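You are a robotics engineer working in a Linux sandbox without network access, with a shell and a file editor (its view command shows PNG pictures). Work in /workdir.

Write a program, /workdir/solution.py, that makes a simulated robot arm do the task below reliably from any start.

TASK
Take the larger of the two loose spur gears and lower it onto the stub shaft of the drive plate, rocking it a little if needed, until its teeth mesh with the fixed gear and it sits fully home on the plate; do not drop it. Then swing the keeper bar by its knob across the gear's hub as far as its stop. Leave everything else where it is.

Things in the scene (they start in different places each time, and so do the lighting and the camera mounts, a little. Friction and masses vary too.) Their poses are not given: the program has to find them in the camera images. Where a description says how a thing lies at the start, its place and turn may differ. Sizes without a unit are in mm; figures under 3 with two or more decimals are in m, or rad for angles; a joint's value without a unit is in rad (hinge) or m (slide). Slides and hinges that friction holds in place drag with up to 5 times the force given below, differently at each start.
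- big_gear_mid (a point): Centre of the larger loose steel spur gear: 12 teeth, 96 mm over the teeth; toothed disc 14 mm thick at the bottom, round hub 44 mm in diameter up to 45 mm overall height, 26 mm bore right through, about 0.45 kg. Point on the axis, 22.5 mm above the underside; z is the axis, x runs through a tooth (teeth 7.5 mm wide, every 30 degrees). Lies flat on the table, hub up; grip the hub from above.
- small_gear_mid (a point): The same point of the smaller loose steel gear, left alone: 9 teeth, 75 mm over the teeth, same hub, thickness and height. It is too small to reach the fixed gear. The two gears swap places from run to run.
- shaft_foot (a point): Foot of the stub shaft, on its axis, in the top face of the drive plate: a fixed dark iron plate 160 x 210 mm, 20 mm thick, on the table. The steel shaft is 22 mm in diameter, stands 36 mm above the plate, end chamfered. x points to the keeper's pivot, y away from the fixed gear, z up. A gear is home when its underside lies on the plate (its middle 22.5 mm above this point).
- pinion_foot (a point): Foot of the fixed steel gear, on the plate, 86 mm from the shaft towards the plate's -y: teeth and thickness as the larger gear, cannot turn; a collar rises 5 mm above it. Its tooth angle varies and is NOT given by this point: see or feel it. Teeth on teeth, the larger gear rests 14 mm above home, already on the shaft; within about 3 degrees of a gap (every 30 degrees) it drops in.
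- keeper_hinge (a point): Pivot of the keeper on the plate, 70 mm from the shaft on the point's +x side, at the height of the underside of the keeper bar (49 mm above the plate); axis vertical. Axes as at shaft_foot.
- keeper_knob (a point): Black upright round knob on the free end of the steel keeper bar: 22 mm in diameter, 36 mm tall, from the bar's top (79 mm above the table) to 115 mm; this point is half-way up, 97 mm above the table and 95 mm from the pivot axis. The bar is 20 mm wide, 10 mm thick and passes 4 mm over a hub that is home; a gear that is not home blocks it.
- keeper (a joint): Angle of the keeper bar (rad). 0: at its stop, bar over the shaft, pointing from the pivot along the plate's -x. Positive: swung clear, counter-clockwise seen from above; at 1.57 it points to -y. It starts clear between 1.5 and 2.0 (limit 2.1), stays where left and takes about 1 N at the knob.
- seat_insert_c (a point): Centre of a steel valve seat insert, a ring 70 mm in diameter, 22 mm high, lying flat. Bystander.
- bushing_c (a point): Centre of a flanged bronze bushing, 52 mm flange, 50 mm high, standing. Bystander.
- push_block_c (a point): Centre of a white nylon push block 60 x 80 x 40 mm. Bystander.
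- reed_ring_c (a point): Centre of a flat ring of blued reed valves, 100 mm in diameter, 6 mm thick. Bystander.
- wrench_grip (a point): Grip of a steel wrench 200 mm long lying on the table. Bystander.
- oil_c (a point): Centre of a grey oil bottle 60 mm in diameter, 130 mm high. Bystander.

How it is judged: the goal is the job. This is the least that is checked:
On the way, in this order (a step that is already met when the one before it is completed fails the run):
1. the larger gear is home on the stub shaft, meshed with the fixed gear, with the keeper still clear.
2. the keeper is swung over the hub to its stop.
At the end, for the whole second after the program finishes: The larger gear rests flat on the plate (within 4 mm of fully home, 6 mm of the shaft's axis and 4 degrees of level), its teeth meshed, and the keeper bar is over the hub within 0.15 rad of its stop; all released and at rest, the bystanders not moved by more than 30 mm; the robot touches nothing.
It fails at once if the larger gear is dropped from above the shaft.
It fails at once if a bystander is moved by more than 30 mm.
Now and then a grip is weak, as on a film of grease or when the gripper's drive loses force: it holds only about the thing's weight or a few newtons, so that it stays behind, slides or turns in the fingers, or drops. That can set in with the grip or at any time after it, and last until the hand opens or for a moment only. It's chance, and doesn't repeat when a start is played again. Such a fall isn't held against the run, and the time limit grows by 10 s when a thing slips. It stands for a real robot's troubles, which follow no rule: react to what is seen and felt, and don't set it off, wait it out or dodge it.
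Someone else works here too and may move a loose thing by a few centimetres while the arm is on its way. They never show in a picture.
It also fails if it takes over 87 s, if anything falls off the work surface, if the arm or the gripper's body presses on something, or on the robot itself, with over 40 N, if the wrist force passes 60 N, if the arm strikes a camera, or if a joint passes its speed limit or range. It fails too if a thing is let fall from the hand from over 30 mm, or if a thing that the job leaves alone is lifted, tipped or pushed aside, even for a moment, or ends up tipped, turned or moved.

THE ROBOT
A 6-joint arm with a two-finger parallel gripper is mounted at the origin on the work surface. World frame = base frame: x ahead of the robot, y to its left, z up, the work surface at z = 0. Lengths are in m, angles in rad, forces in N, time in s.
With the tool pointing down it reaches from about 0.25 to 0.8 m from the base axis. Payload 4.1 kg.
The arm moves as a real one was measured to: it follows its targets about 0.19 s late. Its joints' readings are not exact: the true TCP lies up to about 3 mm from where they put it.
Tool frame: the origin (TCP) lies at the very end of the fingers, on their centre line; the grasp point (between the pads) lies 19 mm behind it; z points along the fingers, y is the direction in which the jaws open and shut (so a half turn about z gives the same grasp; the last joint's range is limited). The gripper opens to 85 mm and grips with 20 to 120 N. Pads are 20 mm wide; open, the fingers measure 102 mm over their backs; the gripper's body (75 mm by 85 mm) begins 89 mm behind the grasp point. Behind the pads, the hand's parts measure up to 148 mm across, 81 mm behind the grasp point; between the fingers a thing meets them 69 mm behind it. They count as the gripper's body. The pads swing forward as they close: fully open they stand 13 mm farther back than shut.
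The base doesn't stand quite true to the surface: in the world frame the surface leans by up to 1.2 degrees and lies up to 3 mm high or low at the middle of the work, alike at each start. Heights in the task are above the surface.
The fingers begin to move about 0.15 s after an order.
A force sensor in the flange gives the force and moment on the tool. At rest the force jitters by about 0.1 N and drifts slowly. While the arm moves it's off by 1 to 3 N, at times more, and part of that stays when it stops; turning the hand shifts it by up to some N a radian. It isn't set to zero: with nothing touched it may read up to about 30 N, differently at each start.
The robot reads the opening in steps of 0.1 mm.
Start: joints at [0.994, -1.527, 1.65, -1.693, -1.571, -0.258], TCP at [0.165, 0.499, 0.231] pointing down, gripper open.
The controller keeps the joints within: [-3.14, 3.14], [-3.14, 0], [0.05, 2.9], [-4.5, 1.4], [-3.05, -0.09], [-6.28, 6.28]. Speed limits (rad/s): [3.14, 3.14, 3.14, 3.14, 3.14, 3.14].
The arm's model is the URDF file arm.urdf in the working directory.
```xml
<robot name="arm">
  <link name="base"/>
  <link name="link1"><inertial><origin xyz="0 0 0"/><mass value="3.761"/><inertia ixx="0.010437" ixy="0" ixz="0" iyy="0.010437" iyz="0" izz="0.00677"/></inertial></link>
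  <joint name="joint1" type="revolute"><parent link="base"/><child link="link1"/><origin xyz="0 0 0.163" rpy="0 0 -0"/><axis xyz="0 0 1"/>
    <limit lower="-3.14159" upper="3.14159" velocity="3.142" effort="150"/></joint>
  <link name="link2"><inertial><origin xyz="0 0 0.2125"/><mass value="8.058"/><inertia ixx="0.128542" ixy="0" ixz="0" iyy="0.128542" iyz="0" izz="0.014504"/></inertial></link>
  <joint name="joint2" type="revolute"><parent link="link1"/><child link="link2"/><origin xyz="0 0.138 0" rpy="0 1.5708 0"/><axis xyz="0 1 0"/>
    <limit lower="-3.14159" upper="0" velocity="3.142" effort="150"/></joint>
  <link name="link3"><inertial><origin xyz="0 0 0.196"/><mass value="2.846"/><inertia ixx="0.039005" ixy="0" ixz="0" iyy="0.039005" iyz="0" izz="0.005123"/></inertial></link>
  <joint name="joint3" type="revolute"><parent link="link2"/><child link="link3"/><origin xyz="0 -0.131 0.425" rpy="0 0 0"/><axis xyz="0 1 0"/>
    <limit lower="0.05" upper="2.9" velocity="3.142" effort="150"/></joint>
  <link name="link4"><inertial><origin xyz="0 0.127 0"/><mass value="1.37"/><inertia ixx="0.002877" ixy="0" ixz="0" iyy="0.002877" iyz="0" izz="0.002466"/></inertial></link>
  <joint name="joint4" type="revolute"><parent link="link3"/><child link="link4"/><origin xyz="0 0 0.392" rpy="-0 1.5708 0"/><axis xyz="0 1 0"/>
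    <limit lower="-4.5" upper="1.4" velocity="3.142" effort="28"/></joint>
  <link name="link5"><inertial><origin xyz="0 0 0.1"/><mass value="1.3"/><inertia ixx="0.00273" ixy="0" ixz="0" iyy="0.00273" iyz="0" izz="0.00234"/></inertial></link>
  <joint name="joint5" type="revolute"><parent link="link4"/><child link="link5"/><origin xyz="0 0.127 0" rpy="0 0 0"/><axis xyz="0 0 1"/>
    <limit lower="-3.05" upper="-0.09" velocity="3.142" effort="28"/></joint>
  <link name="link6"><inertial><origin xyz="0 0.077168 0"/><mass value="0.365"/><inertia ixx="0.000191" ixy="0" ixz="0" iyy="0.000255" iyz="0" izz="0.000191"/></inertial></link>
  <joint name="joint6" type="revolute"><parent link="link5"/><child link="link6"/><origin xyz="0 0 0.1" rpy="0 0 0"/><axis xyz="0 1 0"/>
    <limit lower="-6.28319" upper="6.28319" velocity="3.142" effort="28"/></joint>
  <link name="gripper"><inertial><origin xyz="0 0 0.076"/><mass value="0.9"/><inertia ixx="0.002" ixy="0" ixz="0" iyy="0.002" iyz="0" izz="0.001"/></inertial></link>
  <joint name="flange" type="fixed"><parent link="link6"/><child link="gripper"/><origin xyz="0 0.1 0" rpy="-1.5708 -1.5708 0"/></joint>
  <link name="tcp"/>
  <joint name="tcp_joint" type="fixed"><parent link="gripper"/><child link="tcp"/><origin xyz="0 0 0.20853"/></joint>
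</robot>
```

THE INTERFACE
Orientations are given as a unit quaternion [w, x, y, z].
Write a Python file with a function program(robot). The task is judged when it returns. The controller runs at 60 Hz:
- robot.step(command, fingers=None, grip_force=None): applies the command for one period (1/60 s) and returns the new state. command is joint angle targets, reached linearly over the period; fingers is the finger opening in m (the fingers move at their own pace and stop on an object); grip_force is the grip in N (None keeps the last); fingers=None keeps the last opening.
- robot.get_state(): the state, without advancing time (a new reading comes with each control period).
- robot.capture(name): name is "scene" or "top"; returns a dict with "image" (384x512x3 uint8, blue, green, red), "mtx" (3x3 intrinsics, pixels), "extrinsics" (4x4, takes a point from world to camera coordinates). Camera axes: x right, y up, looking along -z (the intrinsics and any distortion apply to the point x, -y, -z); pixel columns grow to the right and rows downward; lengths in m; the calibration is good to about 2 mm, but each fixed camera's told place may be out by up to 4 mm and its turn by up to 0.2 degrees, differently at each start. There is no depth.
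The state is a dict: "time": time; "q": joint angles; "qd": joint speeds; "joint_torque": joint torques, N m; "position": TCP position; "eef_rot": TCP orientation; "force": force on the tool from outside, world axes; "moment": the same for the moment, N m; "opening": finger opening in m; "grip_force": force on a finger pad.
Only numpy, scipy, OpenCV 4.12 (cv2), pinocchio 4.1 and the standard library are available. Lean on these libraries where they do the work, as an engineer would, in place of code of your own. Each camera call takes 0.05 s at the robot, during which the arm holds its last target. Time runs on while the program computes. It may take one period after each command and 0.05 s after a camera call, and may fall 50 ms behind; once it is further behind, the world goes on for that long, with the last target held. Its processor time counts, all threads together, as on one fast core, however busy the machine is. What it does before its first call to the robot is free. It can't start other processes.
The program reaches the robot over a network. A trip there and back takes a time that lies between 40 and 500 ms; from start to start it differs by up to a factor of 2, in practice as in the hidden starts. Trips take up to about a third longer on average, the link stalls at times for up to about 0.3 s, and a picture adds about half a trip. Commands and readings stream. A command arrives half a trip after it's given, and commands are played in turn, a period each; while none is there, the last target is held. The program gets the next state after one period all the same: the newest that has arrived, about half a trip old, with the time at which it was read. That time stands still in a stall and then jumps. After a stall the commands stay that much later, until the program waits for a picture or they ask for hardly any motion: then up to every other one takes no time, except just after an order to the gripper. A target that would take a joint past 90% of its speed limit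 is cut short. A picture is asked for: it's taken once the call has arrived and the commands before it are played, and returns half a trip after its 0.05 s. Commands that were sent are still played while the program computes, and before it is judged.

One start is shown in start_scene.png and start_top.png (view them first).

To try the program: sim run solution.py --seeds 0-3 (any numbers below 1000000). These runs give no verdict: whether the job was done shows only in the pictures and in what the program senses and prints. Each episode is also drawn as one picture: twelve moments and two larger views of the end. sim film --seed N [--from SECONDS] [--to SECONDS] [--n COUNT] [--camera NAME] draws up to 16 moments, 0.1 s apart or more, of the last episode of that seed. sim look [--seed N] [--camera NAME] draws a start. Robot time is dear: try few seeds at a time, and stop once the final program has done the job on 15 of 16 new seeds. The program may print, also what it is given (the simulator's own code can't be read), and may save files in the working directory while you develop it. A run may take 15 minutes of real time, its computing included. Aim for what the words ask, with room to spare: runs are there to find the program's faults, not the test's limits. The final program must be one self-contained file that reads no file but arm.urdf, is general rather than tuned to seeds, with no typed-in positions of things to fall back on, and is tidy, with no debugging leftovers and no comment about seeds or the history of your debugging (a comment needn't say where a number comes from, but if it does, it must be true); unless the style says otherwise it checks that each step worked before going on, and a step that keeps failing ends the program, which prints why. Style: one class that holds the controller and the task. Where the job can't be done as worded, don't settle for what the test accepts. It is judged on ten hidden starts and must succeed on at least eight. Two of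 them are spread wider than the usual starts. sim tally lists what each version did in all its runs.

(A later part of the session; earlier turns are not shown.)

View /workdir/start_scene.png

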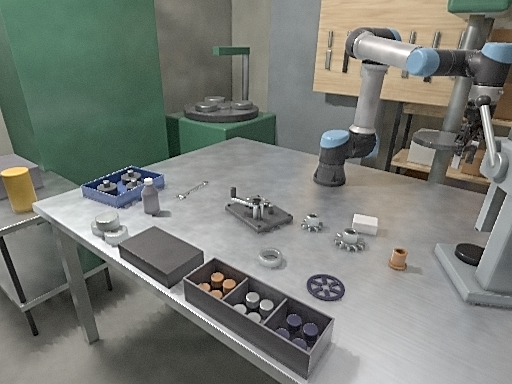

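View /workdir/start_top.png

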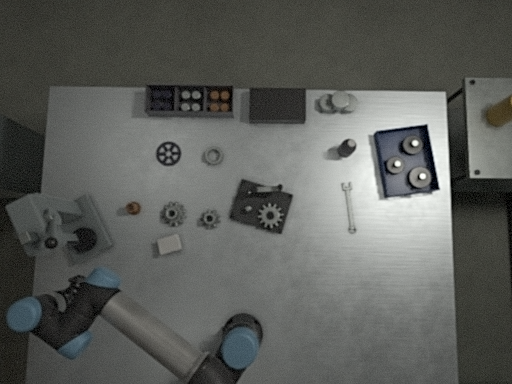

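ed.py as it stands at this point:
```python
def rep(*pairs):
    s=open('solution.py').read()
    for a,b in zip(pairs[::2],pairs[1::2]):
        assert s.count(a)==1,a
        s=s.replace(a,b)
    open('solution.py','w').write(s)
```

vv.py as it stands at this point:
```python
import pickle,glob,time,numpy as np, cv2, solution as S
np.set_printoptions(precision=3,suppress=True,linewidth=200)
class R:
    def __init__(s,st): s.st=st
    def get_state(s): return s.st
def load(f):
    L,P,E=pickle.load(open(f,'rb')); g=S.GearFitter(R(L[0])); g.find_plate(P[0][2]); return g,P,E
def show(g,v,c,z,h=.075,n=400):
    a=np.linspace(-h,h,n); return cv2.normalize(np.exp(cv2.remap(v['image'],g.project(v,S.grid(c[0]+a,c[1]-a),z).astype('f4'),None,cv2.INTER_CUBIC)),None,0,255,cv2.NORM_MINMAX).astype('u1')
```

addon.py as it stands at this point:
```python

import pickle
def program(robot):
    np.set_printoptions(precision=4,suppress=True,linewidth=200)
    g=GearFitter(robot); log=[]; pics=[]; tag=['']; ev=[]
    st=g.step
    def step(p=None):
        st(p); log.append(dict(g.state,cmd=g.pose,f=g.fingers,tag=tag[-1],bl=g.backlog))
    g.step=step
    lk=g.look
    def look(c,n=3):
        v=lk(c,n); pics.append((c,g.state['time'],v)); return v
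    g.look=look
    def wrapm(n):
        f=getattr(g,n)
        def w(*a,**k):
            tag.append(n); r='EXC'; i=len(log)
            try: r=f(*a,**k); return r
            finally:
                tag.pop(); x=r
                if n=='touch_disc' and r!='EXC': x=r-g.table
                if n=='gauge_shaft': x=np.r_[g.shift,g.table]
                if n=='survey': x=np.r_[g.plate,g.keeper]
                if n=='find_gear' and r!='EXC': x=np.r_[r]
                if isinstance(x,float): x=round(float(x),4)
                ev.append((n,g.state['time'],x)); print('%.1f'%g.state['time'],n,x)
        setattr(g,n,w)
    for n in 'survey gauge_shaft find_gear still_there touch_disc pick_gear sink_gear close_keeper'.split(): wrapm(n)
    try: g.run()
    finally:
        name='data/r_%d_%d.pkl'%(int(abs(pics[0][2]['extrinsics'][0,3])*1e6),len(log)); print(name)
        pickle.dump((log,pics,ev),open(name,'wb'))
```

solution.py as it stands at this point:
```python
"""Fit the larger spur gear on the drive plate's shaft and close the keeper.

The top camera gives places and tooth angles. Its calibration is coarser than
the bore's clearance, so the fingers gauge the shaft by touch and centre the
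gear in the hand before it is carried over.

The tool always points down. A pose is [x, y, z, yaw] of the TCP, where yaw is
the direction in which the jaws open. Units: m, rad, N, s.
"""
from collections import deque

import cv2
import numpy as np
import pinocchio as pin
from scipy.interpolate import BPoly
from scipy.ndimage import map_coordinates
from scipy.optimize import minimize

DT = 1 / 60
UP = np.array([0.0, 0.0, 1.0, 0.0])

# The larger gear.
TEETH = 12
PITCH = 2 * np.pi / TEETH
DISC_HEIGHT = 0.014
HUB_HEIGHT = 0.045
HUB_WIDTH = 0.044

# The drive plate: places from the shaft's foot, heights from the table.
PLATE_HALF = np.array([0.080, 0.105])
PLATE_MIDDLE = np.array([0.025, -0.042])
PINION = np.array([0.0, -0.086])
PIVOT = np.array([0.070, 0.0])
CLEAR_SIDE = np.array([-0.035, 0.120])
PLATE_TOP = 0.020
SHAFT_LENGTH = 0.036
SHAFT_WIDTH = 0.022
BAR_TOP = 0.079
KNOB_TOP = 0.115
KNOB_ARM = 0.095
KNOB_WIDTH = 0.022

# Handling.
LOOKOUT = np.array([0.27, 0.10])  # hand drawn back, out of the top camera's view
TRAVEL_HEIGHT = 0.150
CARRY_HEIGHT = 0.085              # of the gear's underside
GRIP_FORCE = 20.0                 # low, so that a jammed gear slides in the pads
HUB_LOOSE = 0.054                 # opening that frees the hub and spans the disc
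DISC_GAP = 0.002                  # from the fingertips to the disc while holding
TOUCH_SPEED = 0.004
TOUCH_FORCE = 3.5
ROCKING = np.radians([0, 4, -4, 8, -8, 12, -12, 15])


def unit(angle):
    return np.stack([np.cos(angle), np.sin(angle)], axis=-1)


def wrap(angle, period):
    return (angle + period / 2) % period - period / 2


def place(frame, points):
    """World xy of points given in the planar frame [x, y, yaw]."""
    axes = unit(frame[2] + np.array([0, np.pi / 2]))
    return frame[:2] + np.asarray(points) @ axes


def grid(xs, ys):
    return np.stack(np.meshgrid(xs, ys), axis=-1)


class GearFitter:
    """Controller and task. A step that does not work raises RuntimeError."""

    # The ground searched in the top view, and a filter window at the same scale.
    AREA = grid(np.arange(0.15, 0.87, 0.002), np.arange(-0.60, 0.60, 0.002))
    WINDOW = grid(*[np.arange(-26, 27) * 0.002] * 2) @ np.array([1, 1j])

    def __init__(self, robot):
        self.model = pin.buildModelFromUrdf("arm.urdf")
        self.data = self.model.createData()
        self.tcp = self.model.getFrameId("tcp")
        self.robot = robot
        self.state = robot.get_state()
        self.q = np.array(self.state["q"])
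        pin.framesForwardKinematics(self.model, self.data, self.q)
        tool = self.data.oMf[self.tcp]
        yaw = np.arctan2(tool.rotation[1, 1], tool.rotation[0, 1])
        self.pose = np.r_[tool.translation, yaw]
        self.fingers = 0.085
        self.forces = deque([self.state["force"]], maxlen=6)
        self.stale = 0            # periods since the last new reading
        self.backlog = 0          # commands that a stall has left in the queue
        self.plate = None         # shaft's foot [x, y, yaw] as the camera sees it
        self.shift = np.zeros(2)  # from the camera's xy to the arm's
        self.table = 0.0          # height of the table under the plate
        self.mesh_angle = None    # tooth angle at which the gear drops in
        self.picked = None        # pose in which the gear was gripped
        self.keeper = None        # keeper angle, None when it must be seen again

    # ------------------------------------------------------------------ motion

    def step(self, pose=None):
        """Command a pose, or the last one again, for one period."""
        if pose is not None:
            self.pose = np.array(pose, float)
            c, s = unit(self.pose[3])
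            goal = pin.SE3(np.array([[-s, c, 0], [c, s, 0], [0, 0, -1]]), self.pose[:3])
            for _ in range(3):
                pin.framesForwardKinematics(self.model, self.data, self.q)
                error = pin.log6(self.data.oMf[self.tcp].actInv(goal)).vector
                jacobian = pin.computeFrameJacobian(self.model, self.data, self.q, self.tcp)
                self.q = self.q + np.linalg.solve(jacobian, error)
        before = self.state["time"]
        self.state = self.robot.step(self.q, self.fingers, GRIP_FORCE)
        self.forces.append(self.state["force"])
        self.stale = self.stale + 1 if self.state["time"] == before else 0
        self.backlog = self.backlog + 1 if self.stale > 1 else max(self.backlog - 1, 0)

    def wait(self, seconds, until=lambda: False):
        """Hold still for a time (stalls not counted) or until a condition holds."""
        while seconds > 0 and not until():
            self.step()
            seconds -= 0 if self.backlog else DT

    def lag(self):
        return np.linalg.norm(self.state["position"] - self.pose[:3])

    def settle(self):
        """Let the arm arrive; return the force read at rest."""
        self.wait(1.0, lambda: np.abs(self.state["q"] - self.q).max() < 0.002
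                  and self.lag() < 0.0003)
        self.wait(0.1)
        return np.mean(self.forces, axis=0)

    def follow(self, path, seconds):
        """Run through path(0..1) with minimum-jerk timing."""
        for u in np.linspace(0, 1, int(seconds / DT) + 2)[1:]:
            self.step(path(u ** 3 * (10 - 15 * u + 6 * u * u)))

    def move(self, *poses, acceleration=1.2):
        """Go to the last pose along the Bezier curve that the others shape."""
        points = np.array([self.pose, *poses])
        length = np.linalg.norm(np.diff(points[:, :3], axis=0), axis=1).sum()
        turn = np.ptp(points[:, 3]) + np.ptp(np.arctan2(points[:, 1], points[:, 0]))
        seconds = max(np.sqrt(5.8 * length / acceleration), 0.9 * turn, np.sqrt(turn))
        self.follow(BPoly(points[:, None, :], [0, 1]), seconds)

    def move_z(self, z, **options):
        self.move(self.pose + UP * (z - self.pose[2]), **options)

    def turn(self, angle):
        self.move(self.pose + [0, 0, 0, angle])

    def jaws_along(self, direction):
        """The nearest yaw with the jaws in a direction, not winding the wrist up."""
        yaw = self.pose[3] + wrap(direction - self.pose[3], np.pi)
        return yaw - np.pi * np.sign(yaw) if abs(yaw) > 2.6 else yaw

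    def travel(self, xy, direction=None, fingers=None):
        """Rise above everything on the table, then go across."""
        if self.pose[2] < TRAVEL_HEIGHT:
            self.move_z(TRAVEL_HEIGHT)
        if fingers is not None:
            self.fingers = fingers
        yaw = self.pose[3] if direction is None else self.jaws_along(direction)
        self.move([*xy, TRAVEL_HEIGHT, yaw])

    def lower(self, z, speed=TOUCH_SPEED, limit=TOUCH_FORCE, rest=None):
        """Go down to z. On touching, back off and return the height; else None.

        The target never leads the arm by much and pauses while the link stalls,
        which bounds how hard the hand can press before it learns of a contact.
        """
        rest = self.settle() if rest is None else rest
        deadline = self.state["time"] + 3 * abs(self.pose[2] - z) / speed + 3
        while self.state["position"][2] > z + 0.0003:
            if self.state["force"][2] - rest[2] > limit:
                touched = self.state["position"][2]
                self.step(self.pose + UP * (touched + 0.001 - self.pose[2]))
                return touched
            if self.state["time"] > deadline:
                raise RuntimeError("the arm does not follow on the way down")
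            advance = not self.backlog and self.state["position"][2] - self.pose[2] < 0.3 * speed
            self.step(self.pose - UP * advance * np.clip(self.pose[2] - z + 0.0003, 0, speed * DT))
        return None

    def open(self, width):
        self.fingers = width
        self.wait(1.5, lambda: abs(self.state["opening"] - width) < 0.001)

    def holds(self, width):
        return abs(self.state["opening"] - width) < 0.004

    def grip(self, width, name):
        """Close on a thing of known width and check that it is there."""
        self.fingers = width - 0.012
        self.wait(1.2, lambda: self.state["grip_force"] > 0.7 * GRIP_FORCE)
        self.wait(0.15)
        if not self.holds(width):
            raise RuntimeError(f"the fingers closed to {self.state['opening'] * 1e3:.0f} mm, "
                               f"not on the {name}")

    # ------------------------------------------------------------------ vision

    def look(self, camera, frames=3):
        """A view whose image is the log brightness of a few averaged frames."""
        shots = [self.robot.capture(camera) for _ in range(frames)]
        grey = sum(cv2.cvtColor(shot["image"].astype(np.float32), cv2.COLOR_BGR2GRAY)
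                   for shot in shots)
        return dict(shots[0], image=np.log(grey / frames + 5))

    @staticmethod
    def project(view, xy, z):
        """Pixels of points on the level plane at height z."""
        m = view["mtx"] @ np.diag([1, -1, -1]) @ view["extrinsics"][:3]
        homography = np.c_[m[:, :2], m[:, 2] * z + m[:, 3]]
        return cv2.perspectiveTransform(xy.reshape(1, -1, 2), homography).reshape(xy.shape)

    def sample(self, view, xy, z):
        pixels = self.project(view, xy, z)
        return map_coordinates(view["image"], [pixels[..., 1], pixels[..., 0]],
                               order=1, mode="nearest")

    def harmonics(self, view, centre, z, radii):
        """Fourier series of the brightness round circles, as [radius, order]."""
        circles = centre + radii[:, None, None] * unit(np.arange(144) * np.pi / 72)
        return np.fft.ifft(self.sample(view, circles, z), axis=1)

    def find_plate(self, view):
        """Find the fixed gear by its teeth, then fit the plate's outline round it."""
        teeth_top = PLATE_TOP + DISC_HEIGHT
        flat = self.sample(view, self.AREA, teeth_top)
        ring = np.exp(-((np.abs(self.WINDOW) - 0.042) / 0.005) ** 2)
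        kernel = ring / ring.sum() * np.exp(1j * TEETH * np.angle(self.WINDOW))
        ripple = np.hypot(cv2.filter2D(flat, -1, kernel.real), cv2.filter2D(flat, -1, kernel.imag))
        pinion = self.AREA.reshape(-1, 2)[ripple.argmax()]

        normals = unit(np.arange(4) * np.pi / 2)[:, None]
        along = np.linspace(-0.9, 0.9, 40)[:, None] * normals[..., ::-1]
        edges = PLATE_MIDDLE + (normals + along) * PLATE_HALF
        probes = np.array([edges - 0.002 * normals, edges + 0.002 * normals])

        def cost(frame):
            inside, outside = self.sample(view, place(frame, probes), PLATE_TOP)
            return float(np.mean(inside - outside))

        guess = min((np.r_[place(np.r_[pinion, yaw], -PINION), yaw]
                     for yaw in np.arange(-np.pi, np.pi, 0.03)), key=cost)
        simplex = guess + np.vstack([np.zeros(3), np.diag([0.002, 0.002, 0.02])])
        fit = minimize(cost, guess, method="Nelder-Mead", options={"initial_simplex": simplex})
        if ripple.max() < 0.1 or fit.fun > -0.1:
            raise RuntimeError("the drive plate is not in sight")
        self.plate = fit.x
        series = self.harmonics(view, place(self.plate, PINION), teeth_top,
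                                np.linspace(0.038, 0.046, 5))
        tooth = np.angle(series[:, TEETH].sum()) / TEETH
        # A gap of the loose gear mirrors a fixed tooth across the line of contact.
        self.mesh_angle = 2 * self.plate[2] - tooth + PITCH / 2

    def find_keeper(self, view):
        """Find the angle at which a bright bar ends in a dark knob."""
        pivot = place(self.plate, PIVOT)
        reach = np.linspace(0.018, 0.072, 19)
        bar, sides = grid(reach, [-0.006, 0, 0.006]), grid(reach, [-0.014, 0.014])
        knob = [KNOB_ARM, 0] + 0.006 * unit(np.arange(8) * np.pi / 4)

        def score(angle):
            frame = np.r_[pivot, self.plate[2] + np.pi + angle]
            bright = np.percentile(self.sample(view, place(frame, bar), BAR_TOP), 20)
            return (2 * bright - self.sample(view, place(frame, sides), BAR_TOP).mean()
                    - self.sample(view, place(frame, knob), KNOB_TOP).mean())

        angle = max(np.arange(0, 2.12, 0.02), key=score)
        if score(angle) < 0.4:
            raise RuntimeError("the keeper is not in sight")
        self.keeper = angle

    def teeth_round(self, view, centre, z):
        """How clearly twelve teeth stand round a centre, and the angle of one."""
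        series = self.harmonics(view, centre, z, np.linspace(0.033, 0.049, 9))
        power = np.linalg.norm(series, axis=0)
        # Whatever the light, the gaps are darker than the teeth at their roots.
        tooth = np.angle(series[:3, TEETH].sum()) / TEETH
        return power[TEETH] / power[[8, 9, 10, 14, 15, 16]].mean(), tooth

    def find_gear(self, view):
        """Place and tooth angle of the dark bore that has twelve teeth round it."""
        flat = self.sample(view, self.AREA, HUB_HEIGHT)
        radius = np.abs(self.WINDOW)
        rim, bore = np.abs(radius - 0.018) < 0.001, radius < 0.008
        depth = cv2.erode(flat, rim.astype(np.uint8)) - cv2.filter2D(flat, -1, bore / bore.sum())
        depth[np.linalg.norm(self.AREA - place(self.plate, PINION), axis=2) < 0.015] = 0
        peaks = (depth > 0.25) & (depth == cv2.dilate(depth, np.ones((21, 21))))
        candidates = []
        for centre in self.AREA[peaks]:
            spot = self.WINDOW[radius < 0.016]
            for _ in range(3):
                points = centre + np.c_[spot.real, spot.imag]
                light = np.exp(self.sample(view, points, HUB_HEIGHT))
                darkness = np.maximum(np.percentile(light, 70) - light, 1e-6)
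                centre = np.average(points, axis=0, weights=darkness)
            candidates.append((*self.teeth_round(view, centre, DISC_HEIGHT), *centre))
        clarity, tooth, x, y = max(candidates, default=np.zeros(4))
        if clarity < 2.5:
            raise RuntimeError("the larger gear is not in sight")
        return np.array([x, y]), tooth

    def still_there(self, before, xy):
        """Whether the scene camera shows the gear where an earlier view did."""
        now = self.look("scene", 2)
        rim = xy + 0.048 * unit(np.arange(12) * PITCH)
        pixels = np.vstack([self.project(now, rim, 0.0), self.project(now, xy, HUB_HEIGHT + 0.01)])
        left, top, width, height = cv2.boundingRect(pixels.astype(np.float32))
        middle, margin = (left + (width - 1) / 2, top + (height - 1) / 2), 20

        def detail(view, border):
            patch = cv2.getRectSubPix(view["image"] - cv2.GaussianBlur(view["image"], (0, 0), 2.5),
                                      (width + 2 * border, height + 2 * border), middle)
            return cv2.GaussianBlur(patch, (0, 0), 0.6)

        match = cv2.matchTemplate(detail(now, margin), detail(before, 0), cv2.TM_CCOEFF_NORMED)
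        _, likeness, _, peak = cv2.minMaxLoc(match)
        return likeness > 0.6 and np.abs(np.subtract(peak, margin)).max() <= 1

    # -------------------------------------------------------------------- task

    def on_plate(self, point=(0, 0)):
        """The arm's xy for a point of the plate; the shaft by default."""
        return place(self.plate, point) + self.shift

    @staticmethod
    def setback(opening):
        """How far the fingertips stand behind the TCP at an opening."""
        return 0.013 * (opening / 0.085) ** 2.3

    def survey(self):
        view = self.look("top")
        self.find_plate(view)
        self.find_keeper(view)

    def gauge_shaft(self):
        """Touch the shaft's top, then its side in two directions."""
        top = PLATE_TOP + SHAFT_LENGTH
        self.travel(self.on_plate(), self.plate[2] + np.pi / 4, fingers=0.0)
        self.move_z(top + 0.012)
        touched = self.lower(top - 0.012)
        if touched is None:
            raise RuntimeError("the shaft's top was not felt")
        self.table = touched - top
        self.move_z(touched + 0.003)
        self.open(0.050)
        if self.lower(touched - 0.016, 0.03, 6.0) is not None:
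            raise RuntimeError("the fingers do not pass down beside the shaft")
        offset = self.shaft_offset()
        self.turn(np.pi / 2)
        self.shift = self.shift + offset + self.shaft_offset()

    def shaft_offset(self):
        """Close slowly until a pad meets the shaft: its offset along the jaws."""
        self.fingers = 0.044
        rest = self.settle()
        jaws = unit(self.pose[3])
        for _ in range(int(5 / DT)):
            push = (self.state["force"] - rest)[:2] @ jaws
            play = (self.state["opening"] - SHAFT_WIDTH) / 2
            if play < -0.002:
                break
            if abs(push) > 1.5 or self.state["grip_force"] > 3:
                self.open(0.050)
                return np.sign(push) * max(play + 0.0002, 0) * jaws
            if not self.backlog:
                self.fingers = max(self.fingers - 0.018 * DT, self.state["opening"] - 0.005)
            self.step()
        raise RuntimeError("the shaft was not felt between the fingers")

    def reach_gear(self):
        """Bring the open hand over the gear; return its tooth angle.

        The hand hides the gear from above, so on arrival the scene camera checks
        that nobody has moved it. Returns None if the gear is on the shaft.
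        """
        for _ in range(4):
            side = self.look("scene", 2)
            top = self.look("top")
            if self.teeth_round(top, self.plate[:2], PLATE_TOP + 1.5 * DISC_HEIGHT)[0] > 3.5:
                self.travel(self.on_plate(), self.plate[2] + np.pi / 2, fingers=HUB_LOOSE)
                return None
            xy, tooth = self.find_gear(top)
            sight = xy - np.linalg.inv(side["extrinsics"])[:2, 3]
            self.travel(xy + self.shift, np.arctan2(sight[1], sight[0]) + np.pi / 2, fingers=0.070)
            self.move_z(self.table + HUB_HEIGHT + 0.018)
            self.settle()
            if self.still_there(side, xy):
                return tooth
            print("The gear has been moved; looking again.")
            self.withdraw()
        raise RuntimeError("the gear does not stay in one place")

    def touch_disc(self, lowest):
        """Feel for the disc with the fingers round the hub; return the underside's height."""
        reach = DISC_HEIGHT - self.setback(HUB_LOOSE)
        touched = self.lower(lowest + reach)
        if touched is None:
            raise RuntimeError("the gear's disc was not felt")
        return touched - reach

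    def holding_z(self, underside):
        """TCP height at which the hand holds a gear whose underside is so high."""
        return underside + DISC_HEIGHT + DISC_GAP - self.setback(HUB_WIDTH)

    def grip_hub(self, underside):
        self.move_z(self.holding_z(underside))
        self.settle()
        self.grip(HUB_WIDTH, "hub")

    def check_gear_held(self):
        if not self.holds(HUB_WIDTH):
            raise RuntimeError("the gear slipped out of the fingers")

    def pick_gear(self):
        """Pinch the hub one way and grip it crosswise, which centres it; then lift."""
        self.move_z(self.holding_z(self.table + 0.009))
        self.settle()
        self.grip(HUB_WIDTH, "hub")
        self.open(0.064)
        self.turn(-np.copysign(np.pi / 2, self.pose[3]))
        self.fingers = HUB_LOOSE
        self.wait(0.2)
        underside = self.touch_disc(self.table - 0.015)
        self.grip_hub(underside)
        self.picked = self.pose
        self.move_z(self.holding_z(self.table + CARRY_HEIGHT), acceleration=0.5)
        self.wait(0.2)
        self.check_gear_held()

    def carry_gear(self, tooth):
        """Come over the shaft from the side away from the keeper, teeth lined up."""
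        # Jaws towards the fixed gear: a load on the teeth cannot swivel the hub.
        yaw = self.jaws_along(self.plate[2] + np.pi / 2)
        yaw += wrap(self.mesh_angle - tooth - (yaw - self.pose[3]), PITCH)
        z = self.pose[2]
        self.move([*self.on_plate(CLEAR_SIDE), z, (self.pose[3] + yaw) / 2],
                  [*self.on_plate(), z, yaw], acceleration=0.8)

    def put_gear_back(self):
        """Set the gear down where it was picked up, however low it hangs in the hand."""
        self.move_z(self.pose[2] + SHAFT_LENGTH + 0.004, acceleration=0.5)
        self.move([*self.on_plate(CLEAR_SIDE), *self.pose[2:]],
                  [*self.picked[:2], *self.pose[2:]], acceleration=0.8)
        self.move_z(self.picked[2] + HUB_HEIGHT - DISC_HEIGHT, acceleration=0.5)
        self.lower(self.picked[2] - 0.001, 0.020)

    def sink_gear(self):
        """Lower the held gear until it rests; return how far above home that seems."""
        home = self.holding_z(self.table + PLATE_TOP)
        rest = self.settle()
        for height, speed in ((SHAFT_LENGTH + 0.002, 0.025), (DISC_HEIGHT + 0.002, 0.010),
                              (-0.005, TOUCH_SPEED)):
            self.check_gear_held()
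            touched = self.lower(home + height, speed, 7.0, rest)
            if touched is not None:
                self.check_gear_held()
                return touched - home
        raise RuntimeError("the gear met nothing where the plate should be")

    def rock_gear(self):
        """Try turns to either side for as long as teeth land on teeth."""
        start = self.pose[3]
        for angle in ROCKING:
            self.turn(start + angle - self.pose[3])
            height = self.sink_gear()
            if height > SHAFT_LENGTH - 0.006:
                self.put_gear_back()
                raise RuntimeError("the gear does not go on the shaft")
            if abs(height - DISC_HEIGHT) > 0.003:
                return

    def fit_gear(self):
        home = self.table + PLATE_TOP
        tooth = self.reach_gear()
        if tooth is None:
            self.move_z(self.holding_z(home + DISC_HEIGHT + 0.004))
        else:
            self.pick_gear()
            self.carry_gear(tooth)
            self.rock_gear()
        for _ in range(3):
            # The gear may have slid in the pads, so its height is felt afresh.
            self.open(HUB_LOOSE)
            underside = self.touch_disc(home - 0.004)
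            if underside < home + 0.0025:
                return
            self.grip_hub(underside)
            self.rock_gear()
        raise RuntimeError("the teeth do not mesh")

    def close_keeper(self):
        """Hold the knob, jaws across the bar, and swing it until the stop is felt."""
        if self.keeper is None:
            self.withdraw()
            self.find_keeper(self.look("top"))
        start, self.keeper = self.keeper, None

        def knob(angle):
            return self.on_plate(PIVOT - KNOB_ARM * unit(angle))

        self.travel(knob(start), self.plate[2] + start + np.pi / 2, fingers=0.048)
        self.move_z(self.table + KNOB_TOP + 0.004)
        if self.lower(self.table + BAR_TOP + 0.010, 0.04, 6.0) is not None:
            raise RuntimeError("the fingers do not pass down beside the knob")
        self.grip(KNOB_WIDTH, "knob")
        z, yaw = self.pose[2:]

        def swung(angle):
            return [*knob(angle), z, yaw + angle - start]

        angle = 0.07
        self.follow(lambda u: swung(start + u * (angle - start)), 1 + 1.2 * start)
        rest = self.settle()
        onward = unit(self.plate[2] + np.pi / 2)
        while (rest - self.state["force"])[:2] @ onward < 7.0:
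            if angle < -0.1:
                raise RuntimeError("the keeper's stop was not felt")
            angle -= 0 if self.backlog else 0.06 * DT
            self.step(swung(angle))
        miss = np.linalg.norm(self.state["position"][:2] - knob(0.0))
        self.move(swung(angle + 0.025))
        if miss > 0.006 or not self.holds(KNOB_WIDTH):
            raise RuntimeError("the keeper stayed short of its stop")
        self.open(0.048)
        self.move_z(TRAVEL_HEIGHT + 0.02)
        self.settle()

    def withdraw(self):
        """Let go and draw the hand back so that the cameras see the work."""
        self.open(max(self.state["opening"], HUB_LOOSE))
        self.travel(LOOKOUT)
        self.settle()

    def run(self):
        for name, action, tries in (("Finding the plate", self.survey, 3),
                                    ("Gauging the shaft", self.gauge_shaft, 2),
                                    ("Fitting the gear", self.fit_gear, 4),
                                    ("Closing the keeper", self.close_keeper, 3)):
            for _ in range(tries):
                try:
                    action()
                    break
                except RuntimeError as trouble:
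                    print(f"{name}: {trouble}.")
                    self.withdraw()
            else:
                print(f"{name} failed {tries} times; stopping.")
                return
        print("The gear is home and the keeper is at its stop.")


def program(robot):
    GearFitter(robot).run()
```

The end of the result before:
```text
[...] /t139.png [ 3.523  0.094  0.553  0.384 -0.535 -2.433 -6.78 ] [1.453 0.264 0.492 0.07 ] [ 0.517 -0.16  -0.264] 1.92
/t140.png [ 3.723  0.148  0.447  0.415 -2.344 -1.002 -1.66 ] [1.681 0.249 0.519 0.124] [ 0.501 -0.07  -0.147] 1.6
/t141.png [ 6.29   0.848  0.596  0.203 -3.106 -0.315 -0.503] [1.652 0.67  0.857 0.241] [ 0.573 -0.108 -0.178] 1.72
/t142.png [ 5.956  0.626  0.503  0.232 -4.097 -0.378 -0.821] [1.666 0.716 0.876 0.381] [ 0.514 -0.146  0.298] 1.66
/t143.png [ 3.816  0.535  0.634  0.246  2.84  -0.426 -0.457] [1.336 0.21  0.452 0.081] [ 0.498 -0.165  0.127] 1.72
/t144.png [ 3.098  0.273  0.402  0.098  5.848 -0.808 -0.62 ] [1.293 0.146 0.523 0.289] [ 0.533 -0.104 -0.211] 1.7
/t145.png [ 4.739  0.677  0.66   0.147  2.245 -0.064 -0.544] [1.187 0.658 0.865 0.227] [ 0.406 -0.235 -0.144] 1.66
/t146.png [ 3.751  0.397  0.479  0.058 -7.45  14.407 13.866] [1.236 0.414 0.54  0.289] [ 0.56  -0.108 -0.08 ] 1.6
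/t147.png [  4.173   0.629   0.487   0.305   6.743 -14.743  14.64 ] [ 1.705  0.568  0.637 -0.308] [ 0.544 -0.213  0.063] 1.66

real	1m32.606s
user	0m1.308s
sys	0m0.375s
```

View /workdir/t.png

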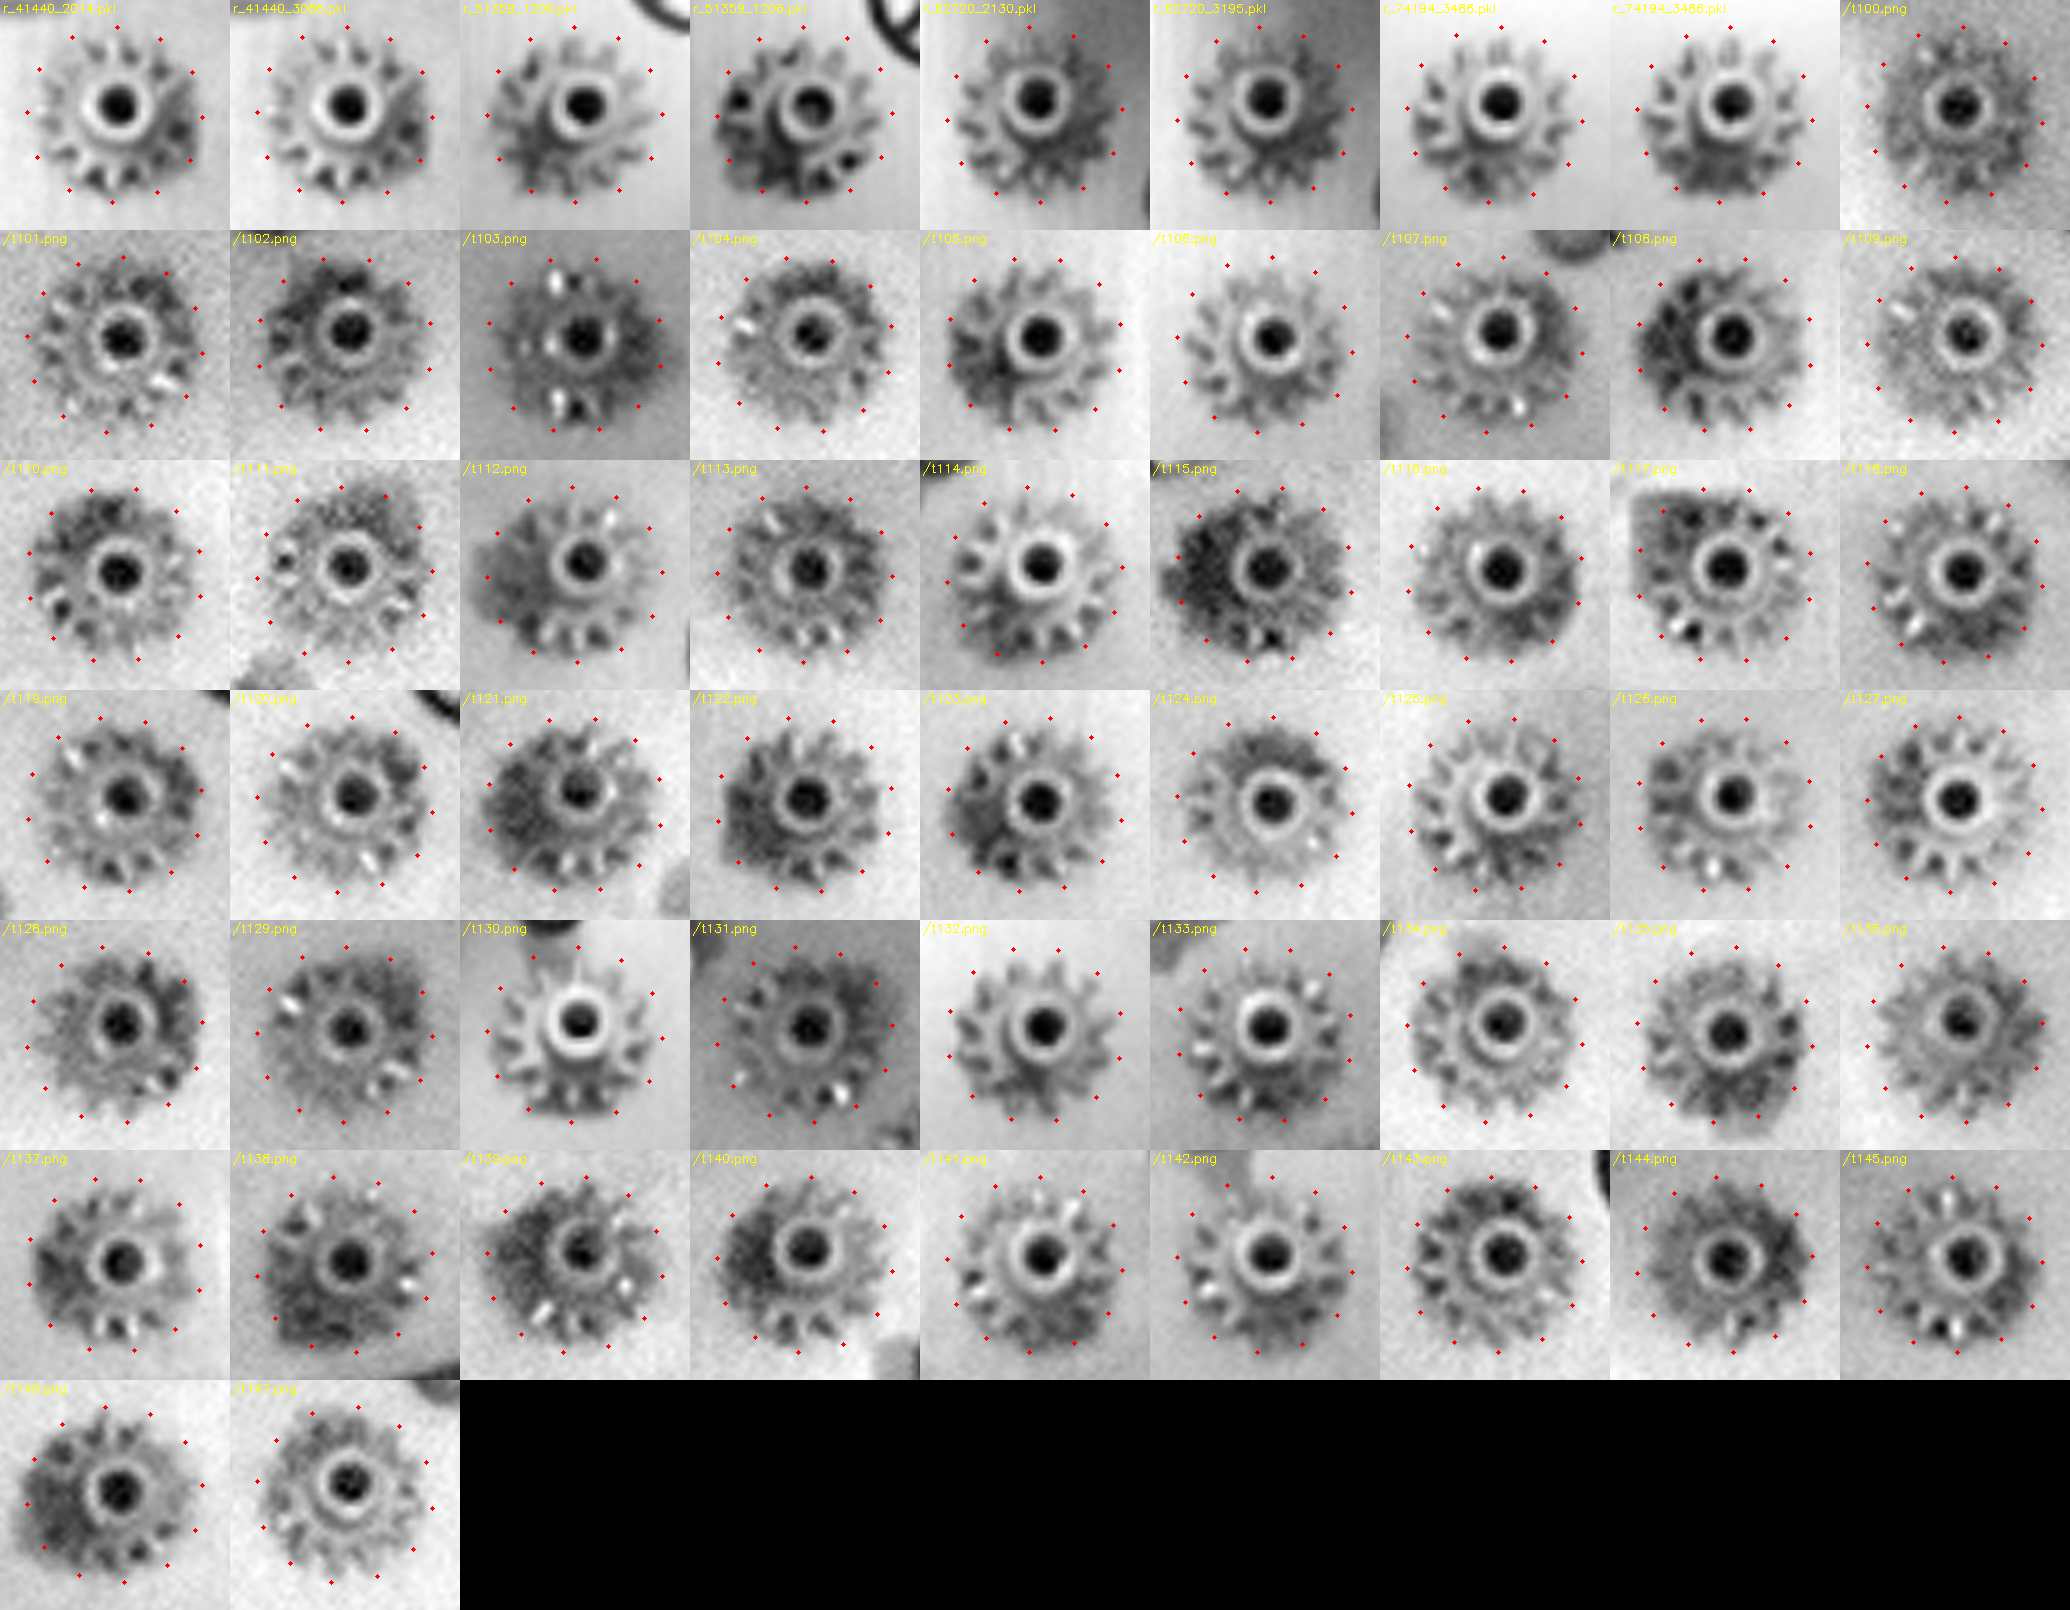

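```bash
cd /workdir; python3 - <<'E'
from ed import rep
s=open('solution.py').read()
def cut(a,b): return s[s.index(a):s.index(b)]
rep('import map_coordinates','import gaussian_filter1d, map_coordinates',
'ROCKING = np.radians([0, 4, -4, 8, -8, 12, -12, 15])','ROCKING = np.radians([0, 5, -5, -10, 10, 15])',
'TOUCH_SPEED = 0.004','TOUCH_SPEED = 0.0045',
'HUB_LOOSE = ','''SQUEEZE = 0.012                   # fingers are sent this far past a thing's width
HUB_CLEAR = 0.068                 # opening for coming down over the hub
HUB_LOOSE = ''',
'0.9 * turn,','turn,',
'- width) < 0.004','- width) < 0.7 * SQUEEZE',
'width - 0.012','width - SQUEEZE',
'frames=3','frames=4',
cut('    def harmonics','    def find_plate'),'''    def ripple(self, view, centre, z, radii):
        """Local complex amplitude of a tooth-pitch ripple, as [radius, bearing]."""
        bearings = np.arange(144) * np.pi / 72
        rings = self.sample(view, centre + radii[:, None, None] * unit(bearings), z)
        rings = rings - gaussian_filter1d(rings, 6, mode="wrap")
        return gaussian_filter1d(rings * np.exp(1j * TEETH * bearings), 9, mode="wrap")

''',
'''        series = self.harmonics(view, place(self.plate, PINION), teeth_top,
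                                np.linspace(0.038, 0.046, 5))
        tooth = np.angle(series[:, TEETH].sum()) / TEETH
''','''        teeth = self.ripple(view, place(self.plate, PINION), teeth_top, np.linspace(0.038, 0.046, 5))
        tooth = np.angle(teeth.sum()) / TEETH
''',
cut('    def teeth_round','    def find_gear'),'''    def teeth_round(self, view, centre, z):
        """How clearly the larger gear's teeth stand round a centre, and the angle of one."""
        ripple = self.ripple(view, centre, z, np.linspace(0.033, 0.061, 15))
        roots, teeth, beyond = ripple[:3], ripple[3:8], ripple[10:]
        inner, outer = np.median(np.linalg.norm([teeth, beyond], axis=1), axis=1)
        # The tips may be lighter or darker than the table, but the gaps' roots lie in shade.
        return inner / (outer + 0.01), np.angle(roots.sum()) / TEETH

''',
'clarity < 2.5','clarity < TEETH_SEEN',
'# Handling.','''TEETH_SEEN = 2.3  # least ratio of the ripple on the teeth to that beyond them

# Handling.''',
'self.move_z(top + 0.012)','self.move_z(top + 0.010)',
cut('    def reach_gear','    def holding_z'),'''    def reach_gear(self, highest):
        """Bring the open hand over the gear; return its tooth angle.

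        The hand hides the gear from above, so on arrival the scene camera checks
        that nobody has moved it. Returns None if the gear is on the shaft.
        """
        side = self.look("scene", 2)
        top = self.look("top")
        on_shaft = self.teeth_round(top, self.plate[:2], PLATE_TOP + 1.5 * DISC_HEIGHT)[0]
        if self.picked is not None and on_shaft > TEETH_SEEN:
            self.travel(self.on_plate(), self.plate[2] + np.pi / 2, fingers=HUB_CLEAR)
            return None
        xy, tooth = self.find_gear(top)
        sight = xy - np.linalg.inv(side["extrinsics"])[:2, 3]
        self.travel(xy + self.shift, np.arctan2(sight[1], sight[0]) + np.pi / 2, fingers=HUB_CLEAR)
        self.move_z(self.highest_underside() + HUB_HEIGHT + 0.011)
        self.settle()
        if not self.still_there(side, xy):
            raise RuntimeError("the gear has been moved")
        return tooth

    def highest_underside(self):
        """How high the gear under the hand may lie: one that fell may be on something."""
        fell = self.picked is not None and np.linalg.norm((self.pose - self.picked)[:2]) > 0.015
        return self.table + (0.040 if fell else 0.007)

    def touch_disc(self, lowest):
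        """Feel for the disc with the fingers round the hub; return the underside's height."""
        reach = DISC_HEIGHT - self.setback(self.fingers)
        touched = self.lower(lowest + reach)
        if touched is None:
            raise RuntimeError("the gear's disc was not felt")
        return touched - reach

'''.replace(', highest)',')'),
cut('    def pick_gear','    def carry_gear'),'''    def pick_gear(self):
        """Pinch the hub one way and grip it crosswise, which centres it; then lift."""
        self.move_z(self.highest_underside() + DISC_HEIGHT - self.setback(HUB_CLEAR))
        underside = self.touch_disc(self.table - 0.010)
        self.grip_hub(underside)
        if underside > self.table + 0.007 and self.picked is not None:
            raise RuntimeError("the gear lies on something and must be laid flat first")
        self.open(0.062)
        self.turn(-np.copysign(np.pi / 2, self.pose[3]))
        self.grip_hub(underside)
        self.picked = self.pose
        self.move_z(self.holding_z(self.table + CARRY_HEIGHT), acceleration=0.5)
        self.wait(0.2)
        self.check_gear_held()

''',
cut('    def put_gear_back','    def fit_gear'),'''    def put_gear_back(self):
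        """Set the gear down where it was picked up, however low it hangs in the hand."""
        self.move_z(self.holding_z(self.table + CARRY_HEIGHT + 0.015), acceleration=0.5)
        self.move([*self.picked[:2], *self.pose[2:]], acceleration=0.8)
        self.move_z(self.picked[2] + HUB_HEIGHT - DISC_HEIGHT, acceleration=0.5)
        self.lower(self.picked[2] - 0.001, 0.018, 9.0)

    def sink_gear(self):
        """Lower the held gear until it rests; return how far above home that seems."""
        home = self.holding_z(self.table + PLATE_TOP)
        rest = self.settle()
        for height, speed in ((SHAFT_LENGTH + 0.002, 0.022), (-0.005, 0.011)):
            self.check_gear_held()
            touched = self.lower(home + height, speed, 7.0, rest)
            if touched is not None:
                self.check_gear_held()
                return touched - home
        raise RuntimeError("the gear met nothing where the plate should be")

    def rock_gear(self):
        """Try turns to either side for as long as teeth seem to land on teeth."""
        start = self.pose[3]
        self.settle()
        twist = self.state["moment"][2]
        for angle in ROCKING:
            if angle:
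                self.move([*self.pose[:2], self.pose[2] + 0.001, start + angle])
                self.settle()
                if abs(self.state["moment"][2] - twist) > 0.25:  # it is in mesh already
                    self.turn(start - self.pose[3])
                    self.settle()
                    return
            height = self.sink_gear()
            if height > SHAFT_LENGTH - 0.005:
                raise RuntimeError("the gear does not go on the shaft")
            if abs(height - DISC_HEIGHT) > 0.006:
                return

''',
'home + DISC_HEIGHT + 0.004))','home + DISC_HEIGHT + 0.008))\n            self.settle()',
'home + 0.0025','home + 0.003',
'@ onward < 7.0','@ onward < 6.0',
'''        """Let go and draw the hand back so that the cameras see the work."""
''','''        """Empty the hand and draw it back so that the cameras see the work."""
        if self.picked is not None and self.holds(HUB_WIDTH) and self.fingers < 0.04:
            self.put_gear_back()
''',
'self.fit_gear, 4','self.fit_gear, 6',
'''        deadline = self.state["time"] + 3 * abs(self.pose[2] - z) / speed + 3
''','',
'''            if self.state["time"] > deadline:
                raise RuntimeError("the arm does not follow on the way down")
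            advance = not self.backlog and self.state["position"][2] - self.pose[2] < 0.3 * speed
            self.step(self.pose - UP * advance * np.clip(self.pose[2] - z + 0.0003, 0, speed * DT))
''','''            if self.state["position"][2] < z + 0.0003:
                break
            advance = not self.backlog and self.state["position"][2] - self.pose[2] < 0.3 * speed
            self.step(self.pose - UP * advance * np.clip(self.pose[2] - z + 0.0003, 0, speed * DT))
''',
'''        while self.state["position"][2] > z + 0.0003:
''','''        for _ in range(int((3 * abs(self.pose[2] - z) / speed + 2) / DT)):
''')
E
python3 - <<'E'
from vv import *
for f in ['data/r_62720_2130.pkl','data/r_41440_2014.pkl']:
    h,Q,_=load(f); print([h.teeth_round(q[2],h.plate[:2],.041)[0] for q in Q if q[0]=='top'], [h.teeth_round(Q[-1][2],h.plate[:2]+[0,d],.041)[0] for d in (.004,.008,.012,.02)])
d=pickle.load(open('data/g_62720.pkl','rb')); M=[d[n][0]['mtx']@np.diag([1,-1,-1])@d[n][0]['extrinsics'][:3] for n in('top','scene')]
X=cv2.triangulatePoints(*M,np.array([44.,247]),np.array([497.,108])); print('press lever ball',X[:3,0]/X[3])
E
sed -i 's/^    try: g.run()/    tr=g.teeth_round\n    def teeth(v,c,z):\n        r=tr(v,c,z)\n        if r[0]>1.9: print("   clarity %.1f"%r[0],c)\n        return r\n    g.teeth_round=teeth\n    #INJECT\n    try: g.run()/' addon.py
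cat solution.py addon.py | sed 's/#INJECT/cg=g.carry_gear; g.carry_gear=lambda t: cg(t+0.2)/' > inj.py; sim run inj.py --seeds 3-4
```

```text
[np.float64(0.25000949407776), np.float64(0.7063917746788412), np.float64(3.994608892168891), np.float64(4.486556239502515), np.float64(4.917802330687972)] [np.float64(4.74088954202577), np.float64(3.497312998192343), np.float64(2.608479112504581), np.float64(0.7755516538663022)]
[np.float64(0.25921217722134776), np.float64(0.7528159864887977), np.float64(4.79414567528606), np.float64(4.4749009348579785), np.float64(4.579891873597718)] [np.float64(4.296855882950118), np.float64(3.5225962393291366), np.float64(1.3930506823361006), np.float64(0.5271012979432634)]
press lever ball [0.343 0.539 0.419]
seed 3: ran (68.69 s, 0.07 s of it while the program computed)
  peaks (forces smoothed over 0.04 s; joint_speed as a share of its limit): {'wrist_N': 31.22, 'joint_speed': 0.68}; upsets: ['big_gear was moved 25 mm at 15.8 s']
  printed:
    0.0 survey [ 0.4531 -0.1437  0.06    1.84  ]
    13.6 gauge_shaft [0.0008 0.0055 0.0007]
       clarity 5.8 [0.6545 0.2154]
    13.6 find_gear [0.6545 0.2154 0.0254]
    17.6 still_there False
    Fitting the gear: the gear has been moved.
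       clarity 5.9 [0.6427 0.2383]
    20.5 find_gear [0.6427 0.2383 0.0269]
    23.6 still_there True
    26.2 touch_disc 0.0023
    31.5 pick_gear None
    39.3 sink_gear 0.0154
    42.3 sink_gear 0.0152
    45.4 sink_gear 0.0153
    48.3 sink_gear 0.0152
    52.8 sink_gear 0.0015
    54.7 touch_disc 0.0209
    67.3 close_keeper None
    The gear is home and the keeper is at its stop.
    data/r_51359_3920.pkl
seed 4: ran (60.12 s, 0.06 s of it while the program computed)
  peaks (forces smoothed over 0.04 s; joint_speed as a share of its limit): {'wrist_N': 21.29, 'joint_speed': 0.63}
  printed:
    0.0 survey [ 0.5583 -0.0253 -0.2504  1.88  ]
    13.7 gauge_shaft [0.0033 0.0031 0.0017]
       clarity 4.6 [0.5738 0.243 ]
    13.7 find_gear [ 0.5738  0.243  -0.0359]
    17.6 still_there True
    20.8 touch_disc 0.0006
    26.2 pick_gear None
    33.7 sink_gear 0.0153
    36.6 sink_gear 0.0153
    40.1 sink_gear 0.0151
    44.3 sink_gear 0.0012
    46.2 touch_disc 0.0209
    58.7 close_keeper None
    The gear is home and the keeper is at its stop.
    data/r_54301_3430.pkl
seed 3 drawn, picture: /workdir/pics/film_13_3.png
seed 4 drawn, picture: /workdir/pics/film_13_4.png
2 run
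```

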